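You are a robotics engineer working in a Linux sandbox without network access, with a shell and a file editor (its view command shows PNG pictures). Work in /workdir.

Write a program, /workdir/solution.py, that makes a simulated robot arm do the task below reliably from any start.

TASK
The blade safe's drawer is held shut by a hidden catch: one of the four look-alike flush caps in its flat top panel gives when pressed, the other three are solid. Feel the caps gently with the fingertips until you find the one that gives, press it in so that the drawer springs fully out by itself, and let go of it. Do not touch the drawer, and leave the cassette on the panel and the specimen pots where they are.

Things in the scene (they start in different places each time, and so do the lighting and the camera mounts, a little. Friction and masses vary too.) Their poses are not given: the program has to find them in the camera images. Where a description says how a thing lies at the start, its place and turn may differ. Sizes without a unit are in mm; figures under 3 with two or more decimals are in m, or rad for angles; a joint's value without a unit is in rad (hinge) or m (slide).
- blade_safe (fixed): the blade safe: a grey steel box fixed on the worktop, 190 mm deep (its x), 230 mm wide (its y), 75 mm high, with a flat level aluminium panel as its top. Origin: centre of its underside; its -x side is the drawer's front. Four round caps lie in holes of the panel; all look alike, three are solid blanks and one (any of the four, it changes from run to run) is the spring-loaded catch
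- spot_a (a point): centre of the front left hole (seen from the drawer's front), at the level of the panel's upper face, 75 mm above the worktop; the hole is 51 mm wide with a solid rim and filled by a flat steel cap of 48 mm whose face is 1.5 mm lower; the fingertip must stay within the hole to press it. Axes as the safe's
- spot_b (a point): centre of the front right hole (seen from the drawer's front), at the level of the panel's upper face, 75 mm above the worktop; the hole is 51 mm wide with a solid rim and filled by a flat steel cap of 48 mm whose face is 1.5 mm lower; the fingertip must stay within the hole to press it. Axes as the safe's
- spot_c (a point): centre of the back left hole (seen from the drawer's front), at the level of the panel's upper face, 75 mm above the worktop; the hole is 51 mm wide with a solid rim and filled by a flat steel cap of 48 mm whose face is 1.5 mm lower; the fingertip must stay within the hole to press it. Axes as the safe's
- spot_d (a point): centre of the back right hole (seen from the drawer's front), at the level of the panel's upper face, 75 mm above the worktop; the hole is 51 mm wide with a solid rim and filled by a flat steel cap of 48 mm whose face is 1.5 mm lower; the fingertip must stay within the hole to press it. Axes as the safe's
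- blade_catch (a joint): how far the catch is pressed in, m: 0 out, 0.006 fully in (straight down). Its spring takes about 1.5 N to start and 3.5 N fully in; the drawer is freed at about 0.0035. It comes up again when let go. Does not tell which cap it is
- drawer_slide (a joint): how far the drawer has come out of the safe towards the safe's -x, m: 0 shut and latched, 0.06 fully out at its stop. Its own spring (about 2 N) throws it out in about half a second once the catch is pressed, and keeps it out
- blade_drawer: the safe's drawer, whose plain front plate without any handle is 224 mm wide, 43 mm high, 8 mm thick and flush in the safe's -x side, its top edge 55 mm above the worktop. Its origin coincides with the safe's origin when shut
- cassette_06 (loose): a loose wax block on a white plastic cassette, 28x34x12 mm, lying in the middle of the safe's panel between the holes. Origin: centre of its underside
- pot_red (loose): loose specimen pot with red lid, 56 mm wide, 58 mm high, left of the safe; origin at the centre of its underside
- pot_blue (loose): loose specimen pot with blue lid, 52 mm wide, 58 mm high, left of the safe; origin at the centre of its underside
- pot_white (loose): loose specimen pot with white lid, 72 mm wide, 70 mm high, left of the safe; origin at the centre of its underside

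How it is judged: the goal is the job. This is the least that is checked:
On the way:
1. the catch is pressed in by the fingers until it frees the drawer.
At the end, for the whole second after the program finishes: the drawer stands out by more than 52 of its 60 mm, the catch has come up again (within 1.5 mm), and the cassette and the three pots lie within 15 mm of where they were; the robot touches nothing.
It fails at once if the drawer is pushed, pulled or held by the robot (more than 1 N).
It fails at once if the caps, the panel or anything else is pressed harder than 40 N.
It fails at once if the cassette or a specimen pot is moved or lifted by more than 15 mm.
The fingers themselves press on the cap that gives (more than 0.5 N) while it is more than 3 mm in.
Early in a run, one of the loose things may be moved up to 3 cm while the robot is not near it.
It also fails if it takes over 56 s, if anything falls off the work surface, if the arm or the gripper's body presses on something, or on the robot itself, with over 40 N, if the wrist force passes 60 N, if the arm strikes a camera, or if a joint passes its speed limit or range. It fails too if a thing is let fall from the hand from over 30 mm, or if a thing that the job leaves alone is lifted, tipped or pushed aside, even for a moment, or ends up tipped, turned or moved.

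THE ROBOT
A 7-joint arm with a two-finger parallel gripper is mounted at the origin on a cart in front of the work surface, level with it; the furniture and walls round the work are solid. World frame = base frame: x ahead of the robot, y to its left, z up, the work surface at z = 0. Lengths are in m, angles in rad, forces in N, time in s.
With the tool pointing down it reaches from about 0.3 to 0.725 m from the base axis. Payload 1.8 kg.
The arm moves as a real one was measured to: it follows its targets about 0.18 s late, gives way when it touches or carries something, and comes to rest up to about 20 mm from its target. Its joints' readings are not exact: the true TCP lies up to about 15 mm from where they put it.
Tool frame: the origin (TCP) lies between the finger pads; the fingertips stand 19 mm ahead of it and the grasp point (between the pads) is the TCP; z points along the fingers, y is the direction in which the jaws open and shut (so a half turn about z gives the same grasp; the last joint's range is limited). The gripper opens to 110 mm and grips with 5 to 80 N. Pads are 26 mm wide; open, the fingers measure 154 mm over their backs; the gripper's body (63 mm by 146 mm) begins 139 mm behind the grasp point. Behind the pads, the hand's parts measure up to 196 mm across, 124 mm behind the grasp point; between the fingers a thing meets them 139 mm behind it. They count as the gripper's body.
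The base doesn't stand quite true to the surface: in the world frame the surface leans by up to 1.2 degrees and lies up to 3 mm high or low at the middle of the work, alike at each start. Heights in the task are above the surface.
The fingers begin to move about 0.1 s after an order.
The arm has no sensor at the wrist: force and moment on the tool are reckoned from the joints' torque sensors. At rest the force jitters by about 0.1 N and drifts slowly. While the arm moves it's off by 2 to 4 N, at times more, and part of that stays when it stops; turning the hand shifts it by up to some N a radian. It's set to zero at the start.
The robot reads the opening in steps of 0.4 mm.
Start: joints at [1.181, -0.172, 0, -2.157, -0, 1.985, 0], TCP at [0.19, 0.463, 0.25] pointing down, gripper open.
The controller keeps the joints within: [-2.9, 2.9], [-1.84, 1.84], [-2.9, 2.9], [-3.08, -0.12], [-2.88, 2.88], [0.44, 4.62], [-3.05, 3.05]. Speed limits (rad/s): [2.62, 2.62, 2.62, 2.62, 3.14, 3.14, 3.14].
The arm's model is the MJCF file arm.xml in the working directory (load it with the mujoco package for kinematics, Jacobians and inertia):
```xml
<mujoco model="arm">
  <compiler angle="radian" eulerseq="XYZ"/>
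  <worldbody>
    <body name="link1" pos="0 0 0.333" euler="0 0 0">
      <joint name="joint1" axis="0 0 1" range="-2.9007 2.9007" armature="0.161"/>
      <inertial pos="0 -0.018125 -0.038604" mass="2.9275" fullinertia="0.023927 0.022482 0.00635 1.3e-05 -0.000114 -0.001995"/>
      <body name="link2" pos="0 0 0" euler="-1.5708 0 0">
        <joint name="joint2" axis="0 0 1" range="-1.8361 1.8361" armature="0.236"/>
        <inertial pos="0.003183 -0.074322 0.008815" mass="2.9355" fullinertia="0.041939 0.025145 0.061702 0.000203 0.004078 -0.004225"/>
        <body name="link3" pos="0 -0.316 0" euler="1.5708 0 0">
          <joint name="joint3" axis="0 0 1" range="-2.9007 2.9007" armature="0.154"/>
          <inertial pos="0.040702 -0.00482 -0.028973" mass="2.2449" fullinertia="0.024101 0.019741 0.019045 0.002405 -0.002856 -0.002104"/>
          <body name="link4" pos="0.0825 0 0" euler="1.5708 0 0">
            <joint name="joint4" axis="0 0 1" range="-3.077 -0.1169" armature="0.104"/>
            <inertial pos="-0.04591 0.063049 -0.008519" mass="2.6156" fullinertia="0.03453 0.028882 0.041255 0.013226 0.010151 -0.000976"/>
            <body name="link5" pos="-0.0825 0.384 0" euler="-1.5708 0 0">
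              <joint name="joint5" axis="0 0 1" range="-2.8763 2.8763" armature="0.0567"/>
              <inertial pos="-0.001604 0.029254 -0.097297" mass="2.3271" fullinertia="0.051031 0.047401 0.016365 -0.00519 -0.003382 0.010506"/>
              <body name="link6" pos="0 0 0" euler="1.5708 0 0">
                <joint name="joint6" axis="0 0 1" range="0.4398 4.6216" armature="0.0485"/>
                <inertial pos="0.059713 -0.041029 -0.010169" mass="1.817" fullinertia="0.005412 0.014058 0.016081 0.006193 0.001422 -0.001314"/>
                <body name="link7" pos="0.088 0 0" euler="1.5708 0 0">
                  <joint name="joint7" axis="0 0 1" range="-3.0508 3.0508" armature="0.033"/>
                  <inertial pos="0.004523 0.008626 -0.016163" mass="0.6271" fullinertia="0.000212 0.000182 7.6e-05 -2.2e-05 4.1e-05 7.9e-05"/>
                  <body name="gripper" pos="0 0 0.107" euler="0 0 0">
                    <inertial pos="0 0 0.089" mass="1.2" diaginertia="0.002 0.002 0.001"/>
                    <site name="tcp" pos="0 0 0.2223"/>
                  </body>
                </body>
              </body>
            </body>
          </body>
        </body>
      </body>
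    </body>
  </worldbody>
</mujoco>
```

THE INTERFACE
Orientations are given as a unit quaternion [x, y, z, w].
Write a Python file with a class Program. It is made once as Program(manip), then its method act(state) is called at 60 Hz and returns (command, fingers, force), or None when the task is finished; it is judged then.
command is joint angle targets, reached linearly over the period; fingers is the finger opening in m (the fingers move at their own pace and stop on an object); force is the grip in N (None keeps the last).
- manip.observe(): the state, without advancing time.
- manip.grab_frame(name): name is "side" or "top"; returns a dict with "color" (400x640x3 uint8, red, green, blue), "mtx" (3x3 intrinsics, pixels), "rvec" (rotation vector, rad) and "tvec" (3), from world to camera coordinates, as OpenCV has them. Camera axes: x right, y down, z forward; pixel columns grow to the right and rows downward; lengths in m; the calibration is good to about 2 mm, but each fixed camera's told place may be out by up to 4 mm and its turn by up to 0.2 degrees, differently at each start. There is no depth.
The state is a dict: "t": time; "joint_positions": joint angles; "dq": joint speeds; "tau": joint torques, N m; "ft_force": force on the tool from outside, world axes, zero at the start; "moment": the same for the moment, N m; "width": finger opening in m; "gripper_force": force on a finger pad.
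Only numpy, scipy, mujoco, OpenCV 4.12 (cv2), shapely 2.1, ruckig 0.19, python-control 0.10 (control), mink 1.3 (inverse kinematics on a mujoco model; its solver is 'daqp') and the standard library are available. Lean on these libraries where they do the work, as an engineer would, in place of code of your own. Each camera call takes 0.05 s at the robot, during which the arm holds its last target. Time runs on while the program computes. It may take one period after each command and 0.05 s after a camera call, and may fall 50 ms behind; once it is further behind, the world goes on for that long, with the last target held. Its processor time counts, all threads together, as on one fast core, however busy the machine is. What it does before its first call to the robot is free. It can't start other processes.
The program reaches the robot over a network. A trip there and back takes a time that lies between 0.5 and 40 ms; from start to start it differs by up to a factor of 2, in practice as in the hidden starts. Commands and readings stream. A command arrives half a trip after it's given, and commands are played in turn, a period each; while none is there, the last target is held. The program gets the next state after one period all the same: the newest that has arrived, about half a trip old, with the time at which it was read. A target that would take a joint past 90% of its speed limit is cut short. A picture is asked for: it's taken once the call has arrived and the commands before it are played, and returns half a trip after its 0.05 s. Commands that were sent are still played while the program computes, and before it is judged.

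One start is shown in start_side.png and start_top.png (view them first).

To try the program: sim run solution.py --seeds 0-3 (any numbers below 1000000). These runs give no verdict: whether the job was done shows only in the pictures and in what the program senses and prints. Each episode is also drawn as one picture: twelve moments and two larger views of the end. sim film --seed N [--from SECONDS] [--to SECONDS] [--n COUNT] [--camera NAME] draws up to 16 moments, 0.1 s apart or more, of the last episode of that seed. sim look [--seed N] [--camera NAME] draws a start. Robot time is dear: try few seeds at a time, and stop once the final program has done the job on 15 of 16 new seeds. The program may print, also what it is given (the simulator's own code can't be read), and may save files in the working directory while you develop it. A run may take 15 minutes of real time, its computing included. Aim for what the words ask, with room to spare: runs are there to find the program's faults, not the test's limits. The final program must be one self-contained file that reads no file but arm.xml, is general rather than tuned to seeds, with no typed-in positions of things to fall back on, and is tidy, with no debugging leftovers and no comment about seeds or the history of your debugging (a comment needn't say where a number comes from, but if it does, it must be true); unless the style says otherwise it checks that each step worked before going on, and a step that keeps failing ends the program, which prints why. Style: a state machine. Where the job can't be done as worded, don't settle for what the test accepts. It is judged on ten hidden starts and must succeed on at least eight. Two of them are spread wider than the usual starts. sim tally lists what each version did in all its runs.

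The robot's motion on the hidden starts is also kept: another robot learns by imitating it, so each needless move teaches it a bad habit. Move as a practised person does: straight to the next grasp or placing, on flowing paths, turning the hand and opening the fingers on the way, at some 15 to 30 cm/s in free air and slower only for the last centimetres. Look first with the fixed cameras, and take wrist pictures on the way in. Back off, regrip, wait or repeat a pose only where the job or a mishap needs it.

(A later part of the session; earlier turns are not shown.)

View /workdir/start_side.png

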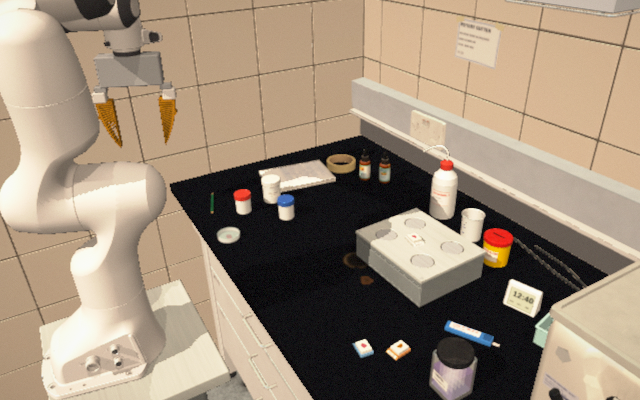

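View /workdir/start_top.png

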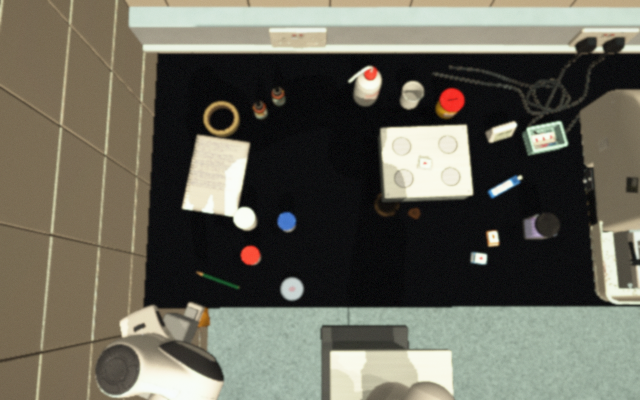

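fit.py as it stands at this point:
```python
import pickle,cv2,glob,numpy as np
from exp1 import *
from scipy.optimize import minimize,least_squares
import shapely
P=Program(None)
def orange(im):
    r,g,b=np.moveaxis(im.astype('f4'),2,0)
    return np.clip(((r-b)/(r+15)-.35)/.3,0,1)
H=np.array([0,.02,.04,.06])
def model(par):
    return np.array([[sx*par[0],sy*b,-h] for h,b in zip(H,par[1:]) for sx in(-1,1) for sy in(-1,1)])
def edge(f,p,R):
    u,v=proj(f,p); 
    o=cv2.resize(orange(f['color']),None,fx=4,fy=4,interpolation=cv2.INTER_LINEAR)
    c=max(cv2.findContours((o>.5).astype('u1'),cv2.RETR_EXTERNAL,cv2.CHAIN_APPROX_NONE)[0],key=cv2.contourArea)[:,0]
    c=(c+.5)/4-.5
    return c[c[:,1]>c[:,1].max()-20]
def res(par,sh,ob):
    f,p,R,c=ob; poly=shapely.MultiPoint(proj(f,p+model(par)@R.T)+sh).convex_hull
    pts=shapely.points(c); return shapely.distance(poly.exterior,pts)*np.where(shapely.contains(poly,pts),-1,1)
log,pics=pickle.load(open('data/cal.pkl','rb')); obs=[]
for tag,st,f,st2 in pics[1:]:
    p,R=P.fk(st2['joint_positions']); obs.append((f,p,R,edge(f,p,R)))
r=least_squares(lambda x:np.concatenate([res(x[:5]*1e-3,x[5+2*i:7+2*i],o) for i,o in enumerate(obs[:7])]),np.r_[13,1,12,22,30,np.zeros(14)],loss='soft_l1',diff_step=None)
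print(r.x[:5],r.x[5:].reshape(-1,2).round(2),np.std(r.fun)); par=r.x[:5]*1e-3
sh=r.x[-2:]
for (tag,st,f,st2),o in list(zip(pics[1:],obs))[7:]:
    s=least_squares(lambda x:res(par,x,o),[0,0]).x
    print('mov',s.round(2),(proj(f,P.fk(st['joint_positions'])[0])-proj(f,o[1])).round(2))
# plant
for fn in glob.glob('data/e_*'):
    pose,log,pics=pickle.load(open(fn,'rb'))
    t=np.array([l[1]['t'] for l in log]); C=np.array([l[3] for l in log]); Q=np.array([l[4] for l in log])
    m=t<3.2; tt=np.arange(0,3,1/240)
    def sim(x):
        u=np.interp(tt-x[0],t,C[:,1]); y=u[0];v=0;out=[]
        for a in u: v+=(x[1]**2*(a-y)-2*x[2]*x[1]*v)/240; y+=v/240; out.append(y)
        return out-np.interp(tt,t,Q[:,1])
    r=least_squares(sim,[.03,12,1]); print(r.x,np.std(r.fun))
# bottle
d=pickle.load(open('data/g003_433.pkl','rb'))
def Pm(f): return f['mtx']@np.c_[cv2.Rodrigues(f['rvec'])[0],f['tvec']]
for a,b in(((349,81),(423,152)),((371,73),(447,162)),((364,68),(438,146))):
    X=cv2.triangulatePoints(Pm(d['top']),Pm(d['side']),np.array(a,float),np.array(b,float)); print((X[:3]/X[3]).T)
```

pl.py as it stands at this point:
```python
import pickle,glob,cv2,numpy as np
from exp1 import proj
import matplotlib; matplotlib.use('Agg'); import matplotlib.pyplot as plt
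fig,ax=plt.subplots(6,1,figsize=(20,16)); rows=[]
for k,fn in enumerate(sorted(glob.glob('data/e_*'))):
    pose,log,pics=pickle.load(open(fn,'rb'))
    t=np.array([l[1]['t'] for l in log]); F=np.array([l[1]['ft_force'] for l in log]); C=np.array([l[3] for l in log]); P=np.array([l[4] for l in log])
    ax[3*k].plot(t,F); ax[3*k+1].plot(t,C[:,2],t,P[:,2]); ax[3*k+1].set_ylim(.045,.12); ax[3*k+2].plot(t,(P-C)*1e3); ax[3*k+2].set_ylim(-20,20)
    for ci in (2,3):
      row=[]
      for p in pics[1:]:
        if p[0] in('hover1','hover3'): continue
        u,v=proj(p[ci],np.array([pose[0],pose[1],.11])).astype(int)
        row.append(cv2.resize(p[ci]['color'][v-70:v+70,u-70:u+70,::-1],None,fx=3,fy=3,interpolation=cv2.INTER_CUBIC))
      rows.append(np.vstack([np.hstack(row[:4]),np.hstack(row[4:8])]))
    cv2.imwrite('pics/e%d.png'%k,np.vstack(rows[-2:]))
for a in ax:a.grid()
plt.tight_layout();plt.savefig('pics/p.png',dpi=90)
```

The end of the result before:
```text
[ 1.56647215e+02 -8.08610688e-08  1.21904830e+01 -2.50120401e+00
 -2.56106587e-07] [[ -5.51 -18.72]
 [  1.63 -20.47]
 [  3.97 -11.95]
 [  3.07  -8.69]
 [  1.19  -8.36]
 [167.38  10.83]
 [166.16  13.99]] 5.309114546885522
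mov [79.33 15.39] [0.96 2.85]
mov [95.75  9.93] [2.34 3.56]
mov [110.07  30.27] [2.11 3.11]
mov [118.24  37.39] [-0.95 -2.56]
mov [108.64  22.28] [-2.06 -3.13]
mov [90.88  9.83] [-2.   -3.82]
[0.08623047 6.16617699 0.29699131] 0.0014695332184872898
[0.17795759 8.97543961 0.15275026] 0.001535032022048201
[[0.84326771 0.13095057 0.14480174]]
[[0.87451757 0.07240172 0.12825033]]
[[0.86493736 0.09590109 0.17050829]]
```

```bash
cd /workdir; python - <<'E'
s=open('fit.py').read()
s=s.replace("o=cv2.resize(orange(f['color']),","o=orange(f['color']); M=np.zeros_like(o); M[int(v)-45:int(v)+14,int(u)-40:int(u)+30]=1\n    o=cv2.resize(o*M,")
s=s[:s.index('# plant')]
s+='''
import matplotlib; matplotlib.use('Agg'); import matplotlib.pyplot as plt
fig,ax=plt.subplots(3,2,figsize=(20,12))
pose,log,pics=pickle.load(open(glob.glob('data/e_*')[0],'rb'))
t=np.array([l[1]['t'] for l in log]); C=np.array([l[3] for l in log]); Q=np.array([l[4] for l in log])
for k,(a,b) in enumerate(((0,5),(17.5,21))):
  m=(t>a)&(t<b)
  for j in range(3): ax[j,k].plot(t[m],C[m,j],t[m]-.18,Q[m,j]); ax[j,k].grid()
plt.tight_layout();plt.savefig('pics/p.png',dpi=80)
'''
open('fit.py','w').write(s)
E
python fit.py
```

View /workdir/pics/p.png

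```text
[11.89676618  1.54537596 13.12471327 20.66395983 30.9073064 ] [[-4.48 -2.38]
 [-4.51 -2.43]
 [-4.68 -2.62]
 [-4.62 -2.62]
 [-4.56 -2.5 ]
 [-4.35 -2.52]
 [-4.44 -2.51]] 0.24973333481791007
mov [-3.51  0.45] [0.96 2.85]
mov [-2.3   1.07] [2.34 3.56]
mov [-2.6   1.22] [2.11 3.11]
mov [-5.43 -3.84] [-0.95 -2.56]
mov [-6.51 -5.17] [-2.06 -3.13]
mov [-6.5  -5.72] [-2.   -3.82]
```

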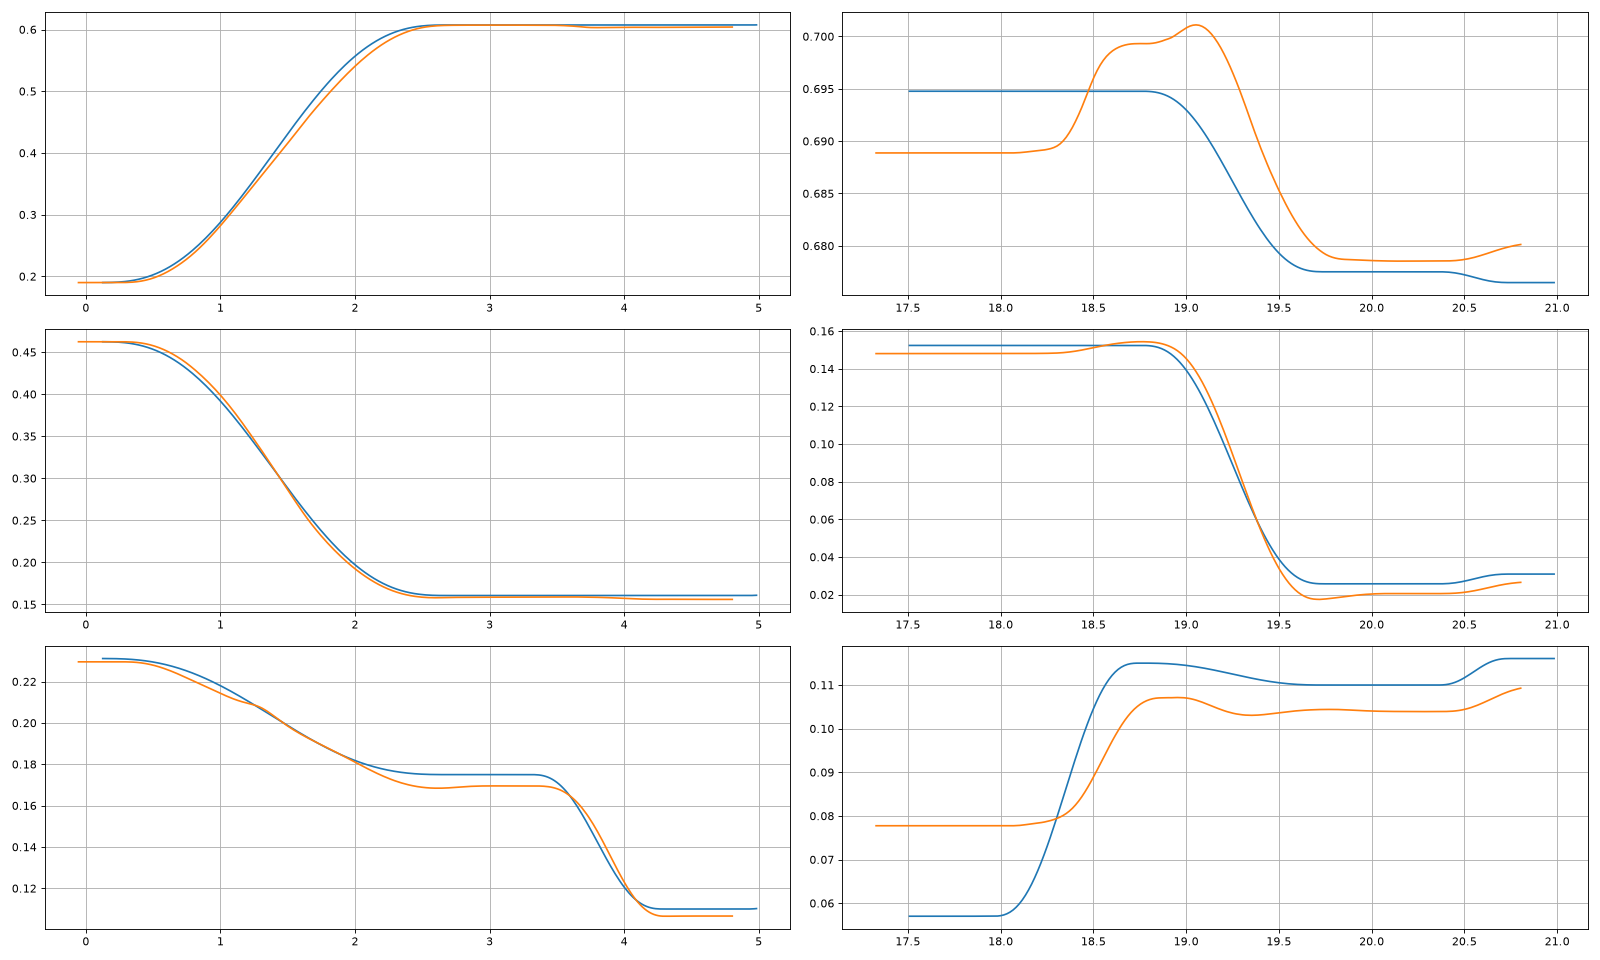

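```bash
cd /workdir; cat > solution.py <<'E'
"""Open the blade safe: feel its four caps and press in the one that gives.

The top camera finds the safe.  The side camera sees the holes and the fingertips in
the same picture, which takes out the errors of the joint readings and of the camera
poses; it also shows whether the drawer is out.

LOOK -> APPROACH -> FEEL -> (solid)  APPROACH the next cap
                         -> (gives)  WITHDRAW -> CONFIRM -> DONE
"""
from collections import deque

import cv2
import mink
import mujoco
import numpy as np
import ruckig
from scipy.interpolate import BPoly

DT = 1 / 60

# The safe, in its own frame.  The holes are listed round the panel from the front left.
PANEL_HALF = np.array([0.095, 0.115])
PANEL_Z = 0.075
CAP_Z = PANEL_Z - 0.0015
HOLE_RADIUS = 0.0255
HOLES = np.array([[-0.044, 0.062], [0.044, 0.062], [0.044, -0.062], [-0.044, -0.062]])
CAP_NAMES = ["front left", "back left", "back right", "front right"]
DRAWER_HALF_WIDTH = 0.112
DRAWER_BOTTOM, DRAWER_TOP = 0.012, 0.055
DRAWER_MOVED, DRAWER_OUT = 0.020, 0.052

# The shut fingers form a wedge; its corners in the tool frame, from the middle of its edge.
TIP_AHEAD = 0.019
TIP_HALF = np.array([0.013, 0.005])
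WEDGE = np.array([[sx * 0.012, sy * half, -height]
                  for height, half in ((0.0, 0.0015), (0.02, 0.013), (0.04, 0.021), (0.06, 0.030))
                  for sx in (-1, 1) for sy in (-1, 1)])
GRIP_FORCE = 20.0

# Motion.  Heights are the fingertip's, above the cap.
ARM_LAG = 0.18
EXPOSURE = 0.05
TRAVEL_SPEED, TRAVEL_ACCEL, TRAVEL_JERK = 0.28, 0.7, 4.0
FEEL_SPEED = 0.025
HOP_HEIGHT = 0.040
PICTURE_HEIGHT = 0.050
PARK_HEIGHT = 0.060
FIRST_SLOW_HEIGHT, SLOW_HEIGHT = 0.020, 0.013
TRIM_P, TRIM_I, TRIM_LIMIT = 0.5, 3.5, 0.020

# Feeling.
PRESS_FORCE = 7.0       # twice what the catch takes when fully in
GIVE_FORCE = 1.3        # resistance that marks the catch's spring
MAX_FORCE = 20.0
MAX_PUSH = 0.025        # target below the fingertip
MAX_DEPTH = 0.030       # fingertip below the expected cap
TRIES_PER_CAP = 3
MAX_LOOKS = 4
TIME_LIMIT = 48.0


def rot2(angle):
    c, s = np.cos(angle), np.sin(angle)
    return np.array([[c, -s], [s, c]])


def at_height(xy, z):
    return np.concatenate([xy, np.full(np.shape(xy)[:-1] + (1,), z)], axis=-1)


def grid(xs, ys):
    return np.stack(np.meshgrid(xs, ys, indexing="ij"), axis=-1)


# ---------------------------------------------------------------------------- vision

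def project(frame, points):
    """Pixels (column, row) of world points."""
    rotation = cv2.Rodrigues(np.asarray(frame["rvec"], float))[0]
    rays = (points @ rotation.T + np.ravel(frame["tvec"])) @ np.transpose(frame["mtx"])
    return rays[..., :2] / rays[..., 2:]


def camera_position(frame):
    return -cv2.Rodrigues(np.asarray(frame["rvec"], float))[0].T @ np.ravel(frame["tvec"])


def brightness(frame, points):
    """The picture's grey values at a two-dimensional array of world points."""
    grey = cv2.cvtColor(frame["color"], cv2.COLOR_RGB2GRAY).astype(np.float32)
    return cv2.remap(grey, project(frame, points).astype(np.float32), None, cv2.INTER_LINEAR)


class SafePose:
    """Where one camera sees the safe."""

    def __init__(self, centre, yaw):
        self.centre, self.yaw = np.asarray(centre), yaw

    def world(self, xy, z):
        return at_height(self.centre + xy @ rot2(self.yaw).T, z)


def find_panel(top):
    """Rough pose of the bright, panel-sized rectangle within the arm's reach."""
    step, margin = 0.005, 0.015
    xs, ys = np.arange(0.2, 0.95, step), np.arange(-0.55, 0.55, step)
    bright = np.clip((brightness(top, at_height(grid(xs, ys), PANEL_Z)) - 60) / 80, 0, 1)
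    span = np.arange(-34, 35) * step
    best_score, best = -np.inf, None
    for yaw in np.radians(np.arange(-88, 90, 4)):
        outside = (np.abs(grid(span, span) @ rot2(yaw)) - PANEL_HALF).max(axis=-1)
        panel, border = outside < 0, (outside >= 0) & (outside < margin)
        template = (panel / panel.sum() - border / border.sum()).astype(np.float32)
        _, score, _, (j, i) = cv2.minMaxLoc(cv2.matchTemplate(bright, template, cv2.TM_CCORR))
        if score > best_score:
            best_score, best = score, SafePose((xs[i] - span[0], ys[j] - span[0]), yaw)
    return best


def fit_holes(frame, guess, reach, turns):
    """Shift and turn a pose onto the holes' dark rims; None if four rims are not there."""
    step = 0.0015
    span = np.arange(-88, 89) * step
    view = np.log(brightness(frame, guess.world(grid(span, span), PANEL_Z)) + 20)
    off_rim = np.hypot(*np.mgrid[-23:24, -23:24]) * step - (HOLE_RADIUS - 0.001)
    narrow, wide = (np.exp(-0.5 * (off_rim / width) ** 2) for width in (0.002, 0.004))
    rims = cv2.filter2D(view, -1, wide / wide.sum() - narrow / narrow.sum())
    n = int(reach / step)
    best_score, best = 0.008, None
    for turn in turns:
        spots = (HOLES @ rot2(turn).T - span[0]) / step
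        maps = np.array([cv2.getRectSubPix(rims, (2 * n + 1, 2 * n + 1), (j, i)) for i, j in spots])
        _, score, _, (j, i) = cv2.minMaxLoc(np.sort(maps, axis=0)[:3].mean(axis=0))
        if score > best_score:
            centre = guess.world(np.array([i - n, j - n]) * step, 0)[:2]
            best_score, best = score, SafePose(centre, guess.yaw + turn)
    return best


def find_fingertip(frame, background, tip, rotation):
    """Pixel of the orange wedge's tip, searched round the expected `tip`; None if not seen."""
    zoom, search = 3, 16
    left, right, up, down = 22, 22, 20, 6
    expected = project(frame, tip)
    size = (left + right + 2 * search + 1, up + down + 2 * search + 1)
    middle = tuple(expected + [(right - left) / 2, (down - up) / 2])
    now, before = (cv2.getRectSubPix(f["color"], size, middle, patchType=cv2.CV_32F)
                   for f in (frame, background))
    orange = np.clip(((now[..., 0] - now[..., 2]) / (now[..., 0] + 15) - 0.35) / 0.3, 0, 1)
    changed = np.clip(np.abs(now - before).max(axis=-1) / 25, 0, 1)
    finger = cv2.resize(orange * changed, None, fx=zoom, fy=zoom)

    corners = project(frame, tip + WEDGE @ rotation.T) - expected + [left, up]
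    outline = cv2.convexHull(np.round(((corners + 0.5) * zoom - 0.5) * 16).astype(np.int32))
    wedge = np.zeros(((up + down + 1) * zoom, (left + right + 1) * zoom), np.uint8)
    cv2.fillConvexPoly(wedge, outline, 1, shift=4)
    kernel = np.ones((6 * zoom + 1, 6 * zoom + 1), np.uint8)
    inner, outer = wedge - cv2.erode(wedge, kernel), cv2.dilate(wedge, kernel) - wedge
    template = (inner.astype(np.float32) - outer) / inner.sum()
    _, score, _, place = cv2.minMaxLoc(cv2.matchTemplate(finger, template, cv2.TM_CCORR))
    return expected + np.array(place) / zoom - search if score > 0.55 else None


def drawer_extension(frame, background, safe):
    return 0.06 if False else 0.0


class CapOffset:
    """Kalman estimate of what to add to the top camera's cap positions for the joint readings."""

    def __init__(self):
        self.mean = np.zeros(3)
        self.cov = np.diag([0.010, 0.010, 0.004]) ** 2

    def update(self, residual, jacobian, noise):
        """Take in a measurement, unless it is an outlier; returns whether it was taken."""
        spread = jacobian @ self.cov @ jacobian.T + noise ** 2 * np.eye(len(residual))
        if residual @ np.linalg.solve(spread, residual) > 25:
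            return False
        gain = self.cov @ jacobian.T @ np.linalg.inv(spread)
        self.mean = self.mean + gain @ residual
        self.cov = self.cov - gain @ jacobian @ self.cov
        return True

    def loosen(self):
        """The offset differs a little from cap to cap."""
        self.cov = self.cov + 0.002 ** 2 * np.eye(3)


# ---------------------------------------------------------------------------- motion

class Arm:
    """Kinematics of the fingertip, the middle of the shut fingers' edge."""

    def __init__(self):
        model = mujoco.MjModel.from_xml_path("arm.xml")
        self.reading, self.target = mink.Configuration(model), mink.Configuration(model)
        self.hand = mink.FrameTask("tcp", "site", position_cost=1.0, orientation_cost=0.5)
        self.posture = mink.PostureTask(model, cost=0.01)
        self.limits = [mink.ConfigurationLimit(model, min_distance_from_limits=0.05)]

    def start_from(self, joints):
        self.target.update(joints)
        self.posture.set_target(joints)

    def tip(self, joints):
        self.reading.update(np.asarray(joints))
        pose = self.reading.get_transform_frame_to_world("tcp", "site")
        rotation = pose.rotation().as_matrix()
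        return pose.translation() + TIP_AHEAD * rotation[:, 2], rotation

    def joints_for(self, tip, yaw):
        down = mink.SO3.from_z_radians(yaw) @ mink.SO3.from_x_radians(np.pi)
        self.hand.set_target(mink.SE3.from_rotation_and_translation(down, tip + [0, 0, TIP_AHEAD]))
        velocity = mink.solve_ik(self.target, [self.hand, self.posture], DT, "daqp",
                                 damping=1e-4, limits=self.limits)
        self.target.integrate_inplace(velocity, DT)
        return self.target.q.copy()


class Path:
    """A pose (x, y, z, yaw) over time: a straight line in plan, under a smooth height profile."""

    def __init__(self, start, goal, delay=0.0):
        self.start, self.goal, self.delay = start.copy(), goal.copy(), delay
        self.length = max(np.linalg.norm(goal[:2] - start[:2]), 1e-4)
        request = ruckig.InputParameter(1)
        request.target_position = [self.length]
        request.max_velocity = [TRAVEL_SPEED]
        request.max_acceleration = [TRAVEL_ACCEL]
        request.max_jerk = [TRAVEL_JERK]
        self.line = ruckig.Trajectory(1)
        ruckig.Ruckig(1).calculate(request, self.line)
        self.arrival = delay + self.line.duration
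        self.clock = 0.0

    def set_heights(self, *knots):
        """Knots are (time, height, vertical speed); the last speed is kept afterwards."""
        knots = ((0.0, self.start[2], 0.0),) + knots
        self.height = BPoly.from_derivatives([k[0] for k in knots], [[z, v, 0] for _, z, v in knots])
        self.duration, _, self.end_speed = knots[-1]

    @property
    def ended(self):
        return self.clock >= self.duration

    def advance(self):
        self.clock += DT
        along = self.line.at_time(np.clip(self.clock - self.delay, 0, self.line.duration))[0][0]
        pose = self.start + (self.goal - self.start) * along / self.length
        pose[2] = (self.height(min(self.clock, self.duration))
                   + self.end_speed * max(self.clock - self.duration, 0))
        return pose


# --------------------------------------------------------------------------- program

class Program:
    def __init__(self, manip):
        self.manip = manip
        self.arm = Arm()
        self.offset = CapOffset()
        self.mode = self.look
        self.looks = 0
        self.failure = None
        self.tip_seen = False
        self.next_picture = 0.0
        self.cap = None
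        self.tries = np.zeros(len(HOLES), int)
        self.margins = np.zeros(len(HOLES))     # room between fingertip and rim at the last try
        self.pose = None                        # planned fingertip pose (x, y, z, yaw)
        self.recent_poses = deque(maxlen=60)
        self.shift = np.zeros(2)                # the offset's part that is in the plan so far
        self.trim = np.zeros(2)

    def act(self, state):
        self.state = state
        self.tip, self.rotation = self.arm.tip(state["joint_positions"])
        if self.pose is None:
            self.pose = np.append(self.tip, np.arctan2(self.rotation[1, 0], self.rotation[0, 0]))
            self.arm.start_from(np.array(state["joint_positions"]))
        self.mode = self.mode()
        if self.mode is None:
            return None
        return self.arm.joints_for(self.steer(), self.pose[3]), 0.0, GRIP_FORCE

    # States: each returns the next one, or None to end the program.

    def look(self):
        """Find the safe and its holes in both cameras."""
        top = self.manip.grab_frame("top")
        self.background = self.manip.grab_frame("side")
        self.safe = fit_holes(top, find_panel(top), 0.015, np.radians(np.arange(-6, 6.1, 0.5)))
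        self.side_safe = self.safe and fit_holes(self.background, self.safe, 0.027, [0.0])
        if self.side_safe is None:
            self.looks += 1
            if self.looks < MAX_LOOKS:
                return self.look
            print("Stopped: the safe's four holes were not found in the pictures.")
            return None
        # The wedge's thin side goes along the side camera's line of sight, which is
        # the direction that this camera measures worst.
        sight = self.safe.centre - camera_position(self.background)[:2]
        self.yaw = np.arctan2(sight[1], sight[0]) - np.pi / 2
        return self.head_for_next_cap()

    def approach(self):
        """Swing over to the cap, and sight the fingertips on the way down."""
        self.pose = self.path.advance()
        self.sight_on_the_way()
        if self.path.ended:
            self.trace = []
            return self.feel
        return self.approach

    def feel(self):
        """Sink slowly until the fingertips rest on something firm."""
        self.pose = self.path.advance()
        self.sight_on_the_way()
        self.trace.append((self.tip[2], self.state["ft_force"][2]))
        heights, forces = np.array(self.trace).T
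        load = forces[-3:].mean() - np.median(forces[:20])
        stalled = len(heights) > 6 and heights[-7] - heights[-1] < 0.0007
        if ((stalled and load > PRESS_FORCE) or load > MAX_FORCE
                or self.tip[2] - self.pose[2] > MAX_PUSH):
            return self.judge
        if self.tip[2] < self.cap_z() - MAX_DEPTH:
            return self.give_up("nothing was felt where the cap should be")
        return self.feel

    def judge(self):
        """Tell from the feel and from a picture what the press has done."""
        gave = self.felt_spring()
        if not gave:
            self.offset.update(np.array([self.tip[2] - self.cap_z()]), np.eye(3)[2:], 0.001)
        frame = self.sight_fingertip()
        miss = self.tip[:2] - self.safe.world(HOLES[self.cap], 0)[:2] - self.offset.mean[:2]
        self.margins[self.cap] = HOLE_RADIUS - np.linalg.norm(np.abs(miss @ rot2(self.yaw)) + TIP_HALF)
        print(f"The {CAP_NAMES[self.cap]} cap {'gives' if gave else 'feels solid'}.")
        if gave or drawer_extension(frame, self.background, self.side_safe) > DRAWER_MOVED:
            return self.let_go()
        return self.head_for_next_cap()

    def withdraw(self):
        """Lift the fingertips clear of the panel."""
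        self.pose = self.path.advance()
        if not self.path.ended:
            return self.withdraw
        if self.failure:
            print(f"Stopped: {self.failure}.")
            return None
        if self.tip[2] > self.cap_z() + HOP_HEIGHT / 2:
            self.looks = 0
            return self.confirm
        if self.path.clock > self.path.duration + 2:
            print("Stopped: the hand did not come up from the cap.")
            return None
        return self.withdraw

    def confirm(self):
        """Check that the drawer stands fully out."""
        extension = drawer_extension(self.manip.grab_frame("side"), self.background, self.side_safe)
        if extension > DRAWER_OUT or getattr(self, 'dev', 0):
            print(f"Done: the drawer stands out by {extension * 1000:.0f} mm.")
            return None
        self.looks += 1
        if self.looks < MAX_LOOKS:
            return self.confirm
        if extension > DRAWER_MOVED:
            print(f"Stopped: the drawer is free but seen only {extension * 1000:.0f} mm out.")
            return None
        return self.head_for_next_cap()

    # Transitions.

    def head_for_next_cap(self):
        """Untried caps come in turn; after them, the one that was hit worst."""
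        self.cap = min(range(len(HOLES)), key=lambda i: (self.tries[i], self.margins[i]))
        if self.tries[self.cap] >= TRIES_PER_CAP or self.state["t"] > TIME_LIMIT:
            return self.give_up("no cap has freed the drawer")
        goal = np.append(self.safe.world(HOLES[self.cap], 0), self.yaw)
        z = self.cap_z()
        if not self.tries.any():
            self.path = Path(self.pose, goal)
            arrival = self.path.arrival
            self.path.set_heights((arrival - 0.35, z + PICTURE_HEIGHT + 0.005, -0.08),
                                  (arrival + 0.3, z + FIRST_SLOW_HEIGHT, -FEEL_SPEED))
        else:
            self.offset.loosen()
            self.path = Path(self.pose, goal, delay=0.28)
            arrival = max(self.path.arrival, 1.0)
            self.path.set_heights((0.6, z + HOP_HEIGHT, 0.0),
                                  (arrival - 0.35, z + HOP_HEIGHT, 0.0),
                                  (arrival + 0.2, z + SLOW_HEIGHT, -FEEL_SPEED))
        self.tries[self.cap] += 1
        return self.approach

    def let_go(self):
        self.path = Path(self.pose, self.pose)
        self.path.set_heights((0.8, max(self.pose[2], self.cap_z() + PARK_HEIGHT), 0.0))
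        return self.withdraw

    def give_up(self, reason):
        self.failure = reason
        return self.let_go()

    # Sensing and steering.

    def cap_z(self):
        return CAP_Z + self.offset.mean[2]

    def felt_spring(self):
        """Whether the last millimetres before the stop took more force than the air above."""
        heights, forces = np.array(self.trace).T
        above = heights - heights[-1]
        stroke, air = (above > 0.002) & (above < 0.005), (above > 0.008) & (above < 0.014)
        return bool(stroke.any() and air.any()
                    and np.median(forces[stroke]) - np.median(forces[air]) > GIVE_FORCE)

    def sight_on_the_way(self):
        near = self.tip[2] < self.cap_z() + PICTURE_HEIGHT
        if near and not self.tip_seen and self.state["t"] > self.next_picture:
            self.sight_fingertip()
            self.next_picture = self.state["t"] + 0.4

    def sight_fingertip(self):
        """Take a side picture, refine the offset with the fingertip in it, and return it."""
        frame = self.manip.grab_frame("side")
        after = self.manip.observe()
        share = np.clip(1 - EXPOSURE / max(after["t"] - self.state["t"], EXPOSURE), 0, 1)
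        tip = self.tip + share * (self.arm.tip(after["joint_positions"])[0] - self.tip)
        expected = tip - self.offset.mean + at_height(self.side_safe.centre - self.safe.centre, 0)
        seen = find_fingertip(frame, self.background, expected, self.rotation)
        if seen is not None:
            pixel = project(frame, expected)
            jacobian = (project(frame, expected - 0.001 * np.eye(3)) - pixel).T / 0.001
            self.tip_seen |= self.offset.update(seen - pixel, jacobian, 0.5)
        return frame

    def steer(self):
        """The fingertip's target: the plan, the offset, and feedback against joint friction."""
        self.shift += (self.offset.mean[:2] - self.shift) * DT / 0.1
        wanted = self.pose[:2] + self.shift
        self.recent_poses.append((self.state["t"], *wanted))
        times, xs, ys = np.array(self.recent_poses).T
        then = self.state["t"] - ARM_LAG
        due = np.array([np.interp(then, times, xs), np.interp(then, times, ys)])
        speed = np.linalg.norm(wanted - due) / ARM_LAG
        error = (due - self.tip[:2]) * np.exp(-(speed / 0.08) ** 2)
        self.trim = np.clip(self.trim + TRIM_I * error * DT, -TRIM_LIMIT, TRIM_LIMIT)
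        return np.append(wanted + self.trim + TRIM_P * error, self.pose[2])
E
cat > mkdev.sh <<'E'
cat solution.py > dev.py
cat >> dev.py <<'X'

import pickle,time
_P=Program
class Spy:
    def __init__(s,m): s.m=m; s.fr=[]
    def observe(s): return s.m.observe()
    def grab_frame(s,n):
        f=s.m.grab_frame(n); s.fr.append((n,s.p.mode.__name__,s.p.state,f,s.p.cap)); return f
class Program(_P):
    dev=1
    def __init__(s,m):
        super().__init__(Spy(m)); s.manip.p=s; s.log=[]
    def act(s,st):
        mode=s.mode.__name__; t0=time.process_time(); r=super().act(st)
        s.log.append((st,mode,s.pose.copy(),s.tip.copy(),s.offset.mean.copy(),s.trim.copy(),s.cap,time.process_time()-t0))
        if mode=='judge':
            h,f=np.array(s.trace).T; a=h-h[-1]; c=s.log[-2][6]
            print('   t %.1f off'%st['t'],(s.offset.mean*1e3).round(1),'margin %.1f'%(s.margins[c]*1e3),'spring %.2f'%(np.median(f[(a>.002)&(a<.005)])-np.median(f[(a>.008)&(a<.014)])),'run %.1f'%(a[0]*1e3))
        if r is None:
            pickle.dump((s.log,s.manip.fr,(s.safe.centre,s.safe.yaw,s.side_safe.centre)),open('data/r_%d_%d.pkl'%tuple(s.safe.centre*1e3),'wb'))
            print('   safe',s.safe.centre.round(3),round(np.degrees(s.safe.yaw)))
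        return r
X
E
sh mkdev.sh
cat > t1.py <<'E'
import pickle,glob,time
from solution import *
for fn in sorted(glob.glob('data/g*.pkl')):
    d=pickle.load(open(fn,'rb')); t=time.process_time()
    g=find_panel(d['top']); s=fit_holes(d['top'],g,.015,np.radians(np.arange(-6,6.1,.5))); ss=fit_holes(d['side'],s,.027,[0.])
    print(g.centre.round(3),s.centre.round(4),np.degrees(s.yaw).round(1),((ss.centre-s.centre)@rot2(s.yaw)*1e3).round(1),round(time.process_time()-t,3))
A=Arm(); log,pics=pickle.load(open('data/cal.pkl','rb'))
for tag,st,f,st2 in pics[1:8]:
    p,R=A.tip(st2['joint_positions']); t=time.process_time(); print(find_fingertip(f,pics[0][2],p,R)-project(f,p),time.process_time()-t)
E
python t1.py
```

```text
[0.64  0.095] [0.6428 0.0931] -8.0 [  3. -15.] 0.135
[0.585 0.025] [0.5842 0.023 ] 22.5 [-6.  -4.5] 0.086
[0.535 0.05 ] [0.5336 0.0516] -5.0 [-1.5  3. ] 0.097
[ 0.61  -0.055] [ 0.6091 -0.0531] -19.0 [ -6. -12.] 0.09
[0.6 0. ] [0.6 0. ] -35.5 [ 4.5 -9. ] 0.099
[ 0.54 -0.03] [ 0.5385 -0.0299] -0.5 [ 0. -3.] 0.089
[0.55 0.01] [0.5481 0.009 ] -14.0 [-6. -6.] 0.129
[ 0.635 -0.015] [ 0.6367 -0.0179] 1.0 [0. 0.] 0.116
[0.475 0.085] [0.4732 0.0862] 10.5 [-1.5 -9. ] 0.127
[ 0.53 -0.03] [ 0.5314 -0.0305] -18.5 [-1.5 -3. ] 0.115
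[0.645 0.06 ] [0.6435 0.0601] -2.0 [-12.   -4.5] 0.112
[0.535 0.125] [0.5364 0.1266] 0.5 [9.  4.5] 0.105
Traceback (most recent call last):
  File "/workdir/t1.py", line 9, in <module>
    p,R=A.tip(st2['joint_positions']); t=time.process_time(); print(find_fingertip(f,pics[0][2],p,R)-project(f,p),time.process_time()-t)
                                                                    ~~~~~~~~~~~~~~^^^^^^^^^^^^^^^^^^
  File "/workdir/solution.py", line 161, in find_fingertip
    _, score, _, place = cv2.minMaxLoc(cv2.matchTemplate(finger, template, cv2.TM_CCORR))
                                       ~~~~~~~~~~~~~~~~~^^^^^^^^^^^^^^^^^^^^^^^^^^^^^^^^
cv2.error: OpenCV(4.12.0) /io/opencv/modules/imgproc/src/templmatch.cpp:1168: error: (-215:Assertion failed) (depth == CV_8U || depth == CV_32F) && type == _templ.type() && _img.dims() <= 2 in function 'matchTemplate'
```

```bash
cd /workdir; sed -i 's|template = (inner.astype(np.float32) - outer) / inner.sum()|template = (inner.astype(np.float32) - outer) / int(inner.sum())|' solution.py; python t1.py | tail -7; sh mkdev.sh; sim run dev.py --seeds 0-3
```

```text
[-4.33333333 -2.33333333] 0.0036443400000001347
[-4.66666667 -2.33333333] 0.0028935899999997794
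[-4.66666667 -2.66666667] 0.003017988999999943
[-4.66666667 -2.66666667] 0.0028071110000000843
[-4.33333333 -2.66666667] 0.002894280000000027
[-4.33333333 -2.66666667] 0.0029002110000000414
[-4.33333333 -2.66666667] 0.0027248700000002124
seed 0: ran (9.32 s)
  peaks (forces smoothed over 0.04 s; joint_speed as a share of its limit): {'wrist_N': 11.34, 'joint_speed': 0.25}
  printed:
    The front left cap feels solid.
       t 4.4 off [  2.7 -11.6   1.8] margin 6.4 spring 0.26 run 21.3
    The back left cap gives.
       t 7.1 off [  3.2 -12.    1.8] margin 10.1 spring 3.57 run 24.8
    Done: the drawer stands out by 0 mm.
       safe [ 0.609 -0.053] -19
seed 1: ran (11.67 s)
  peaks (forces smoothed over 0.04 s; joint_speed as a share of its limit): {'wrist_N': 11.82, 'joint_speed': 0.28}
  printed:
    The front left cap feels solid.
       t 4.1 off [  8.4 -13.4   3.5] margin 5.8 spring -0.05 run 19.0
    The back left cap feels solid.
       t 6.6 off [  9.4 -15.4   3.9] margin 8.5 spring 0.30 run 16.7
    The back right cap gives.
       t 9.4 off [  8.4 -15.8   3. ] margin 11.1 spring 2.70 run 24.4
    Done: the drawer stands out by 0 mm.
       safe [0.643 0.093] -8
seed 2: ran (11.17 s)
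  peaks (forces smoothed over 0.04 s; joint_speed as a share of its limit): {'wrist_N': 12.49, 'joint_speed': 0.22}
  printed:
    The front left cap feels solid.
       t 3.7 off [ 4.5 -7.   2.6] margin 7.5 spring 0.77 run 20.9
    The back left cap feels solid.
       t 6.1 off [ 4.1 -8.9  2.8] margin 8.5 spring 1.09 run 19.2
    The back right cap gives.
       t 8.9 off [ 3.1 -9.3  1.9] margin 11.0 spring 2.75 run 25.2
    Done: the drawer stands out by 0 mm.
       safe [0.534 0.052] -5
seed 3: ran (8.9 s)
  peaks (forces smoothed over 0.04 s; joint_speed as a share of its limit): {'wrist_N': 10.59, 'joint_speed': 0.22}
  printed:
    The front left cap feels solid.
       t 4.1 off [ 5.2 -5.7  2.1] margin 7.9 spring -0.22 run 20.9
    The back left cap gives.
       t 6.7 off [ 5.2 -5.7  2.1] margin 9.7 spring 3.68 run 23.6
    Done: the drawer stands out by 0 mm.
       safe [0.584 0.023] 23
seed 0 drawn, picture: /workdir/pics/film_19_0.png
seed 1 drawn, picture: /workdir/pics/film_19_1.png
seed 2 drawn, picture: /workdir/pics/film_19_2.png
seed 3 drawn, picture: /workdir/pics/film_19_3.png
4 run
```

```bash
cd /workdir; cat > pl3.py <<'E'
import pickle,glob,os,sys
from solution import *
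import matplotlib; matplotlib.use('Agg'); import matplotlib.pyplot as plt
fs=sorted(glob.glob('data/r_*'),key=os.path.getmtime)[-4:]
fig,ax=plt.subplots(4,4,figsize=(22,13)); rows=[]
for k,fn in enumerate(fs):
    log,fr,(c,yaw,cs)=pickle.load(open(fn,'rb')); S=SafePose(c,yaw)
    t=np.array([l[0]['t'] for l in log]); F=np.array([l[0]['ft_force'] for l in log]); C=np.array([l[2] for l in log]); P=np.array([l[3] for l in log]); O=np.array([l[4] for l in log])
    H=np.array([S.world(HOLES[l[6]],0) for l in log])
    ax[k,0].plot(t,F[:,2]); ax[k,1].plot(t,C[:,2],t,P[:,2]); ax[k,1].set_ylim(.05,.16); ax[k,2].plot(t,(P-H-O)[:,:2]*1e3); ax[k,2].plot(t,P[:,2]*1e3-75,'k:'); ax[k,2].set_ylim(-15,25)
    ax[k,3].plot(t[1:],np.linalg.norm(np.diff(P,axis=0),axis=1)/np.diff(t))
    print(fn,np.sort([l[7] for l in log])[-6:].round(3),np.median([l[7] for l in log]))
    row=[]
    for n,mode,st,f,cap in fr[2:]:
        u,v=project(f,np.r_[c,.075]).astype(int)
        row.append(cv2.resize(f['color'][v-60:v+70,u-90:u+55,::-1],None,fx=2.6,fy=2.6,interpolation=cv2.INTER_CUBIC))
    rows.append(np.hstack((row+[row[0]*0]*5)[:5]))
cv2.imwrite('pics/e0.png',np.vstack(rows))
for a in ax.ravel():a.grid()
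plt.tight_layout();plt.savefig('pics/p.png',dpi=85)
E
python pl3.py
```

View /workdir/pics/p.png

View /workdir/pics/e0.png

```text
data/r_584_23.pkl [0.002 0.011 0.016 0.017 0.02  0.131] 0.0
data/r_609_-53.pkl [0.002 0.011 0.014 0.017 0.02  0.096] 0.0
data/r_642_93.pkl [0.009 0.009 0.015 0.018 0.021 0.136] 0.0
data/r_533_51.pkl [0.011 0.015 0.021 0.022 0.024 0.114] 0.0
```

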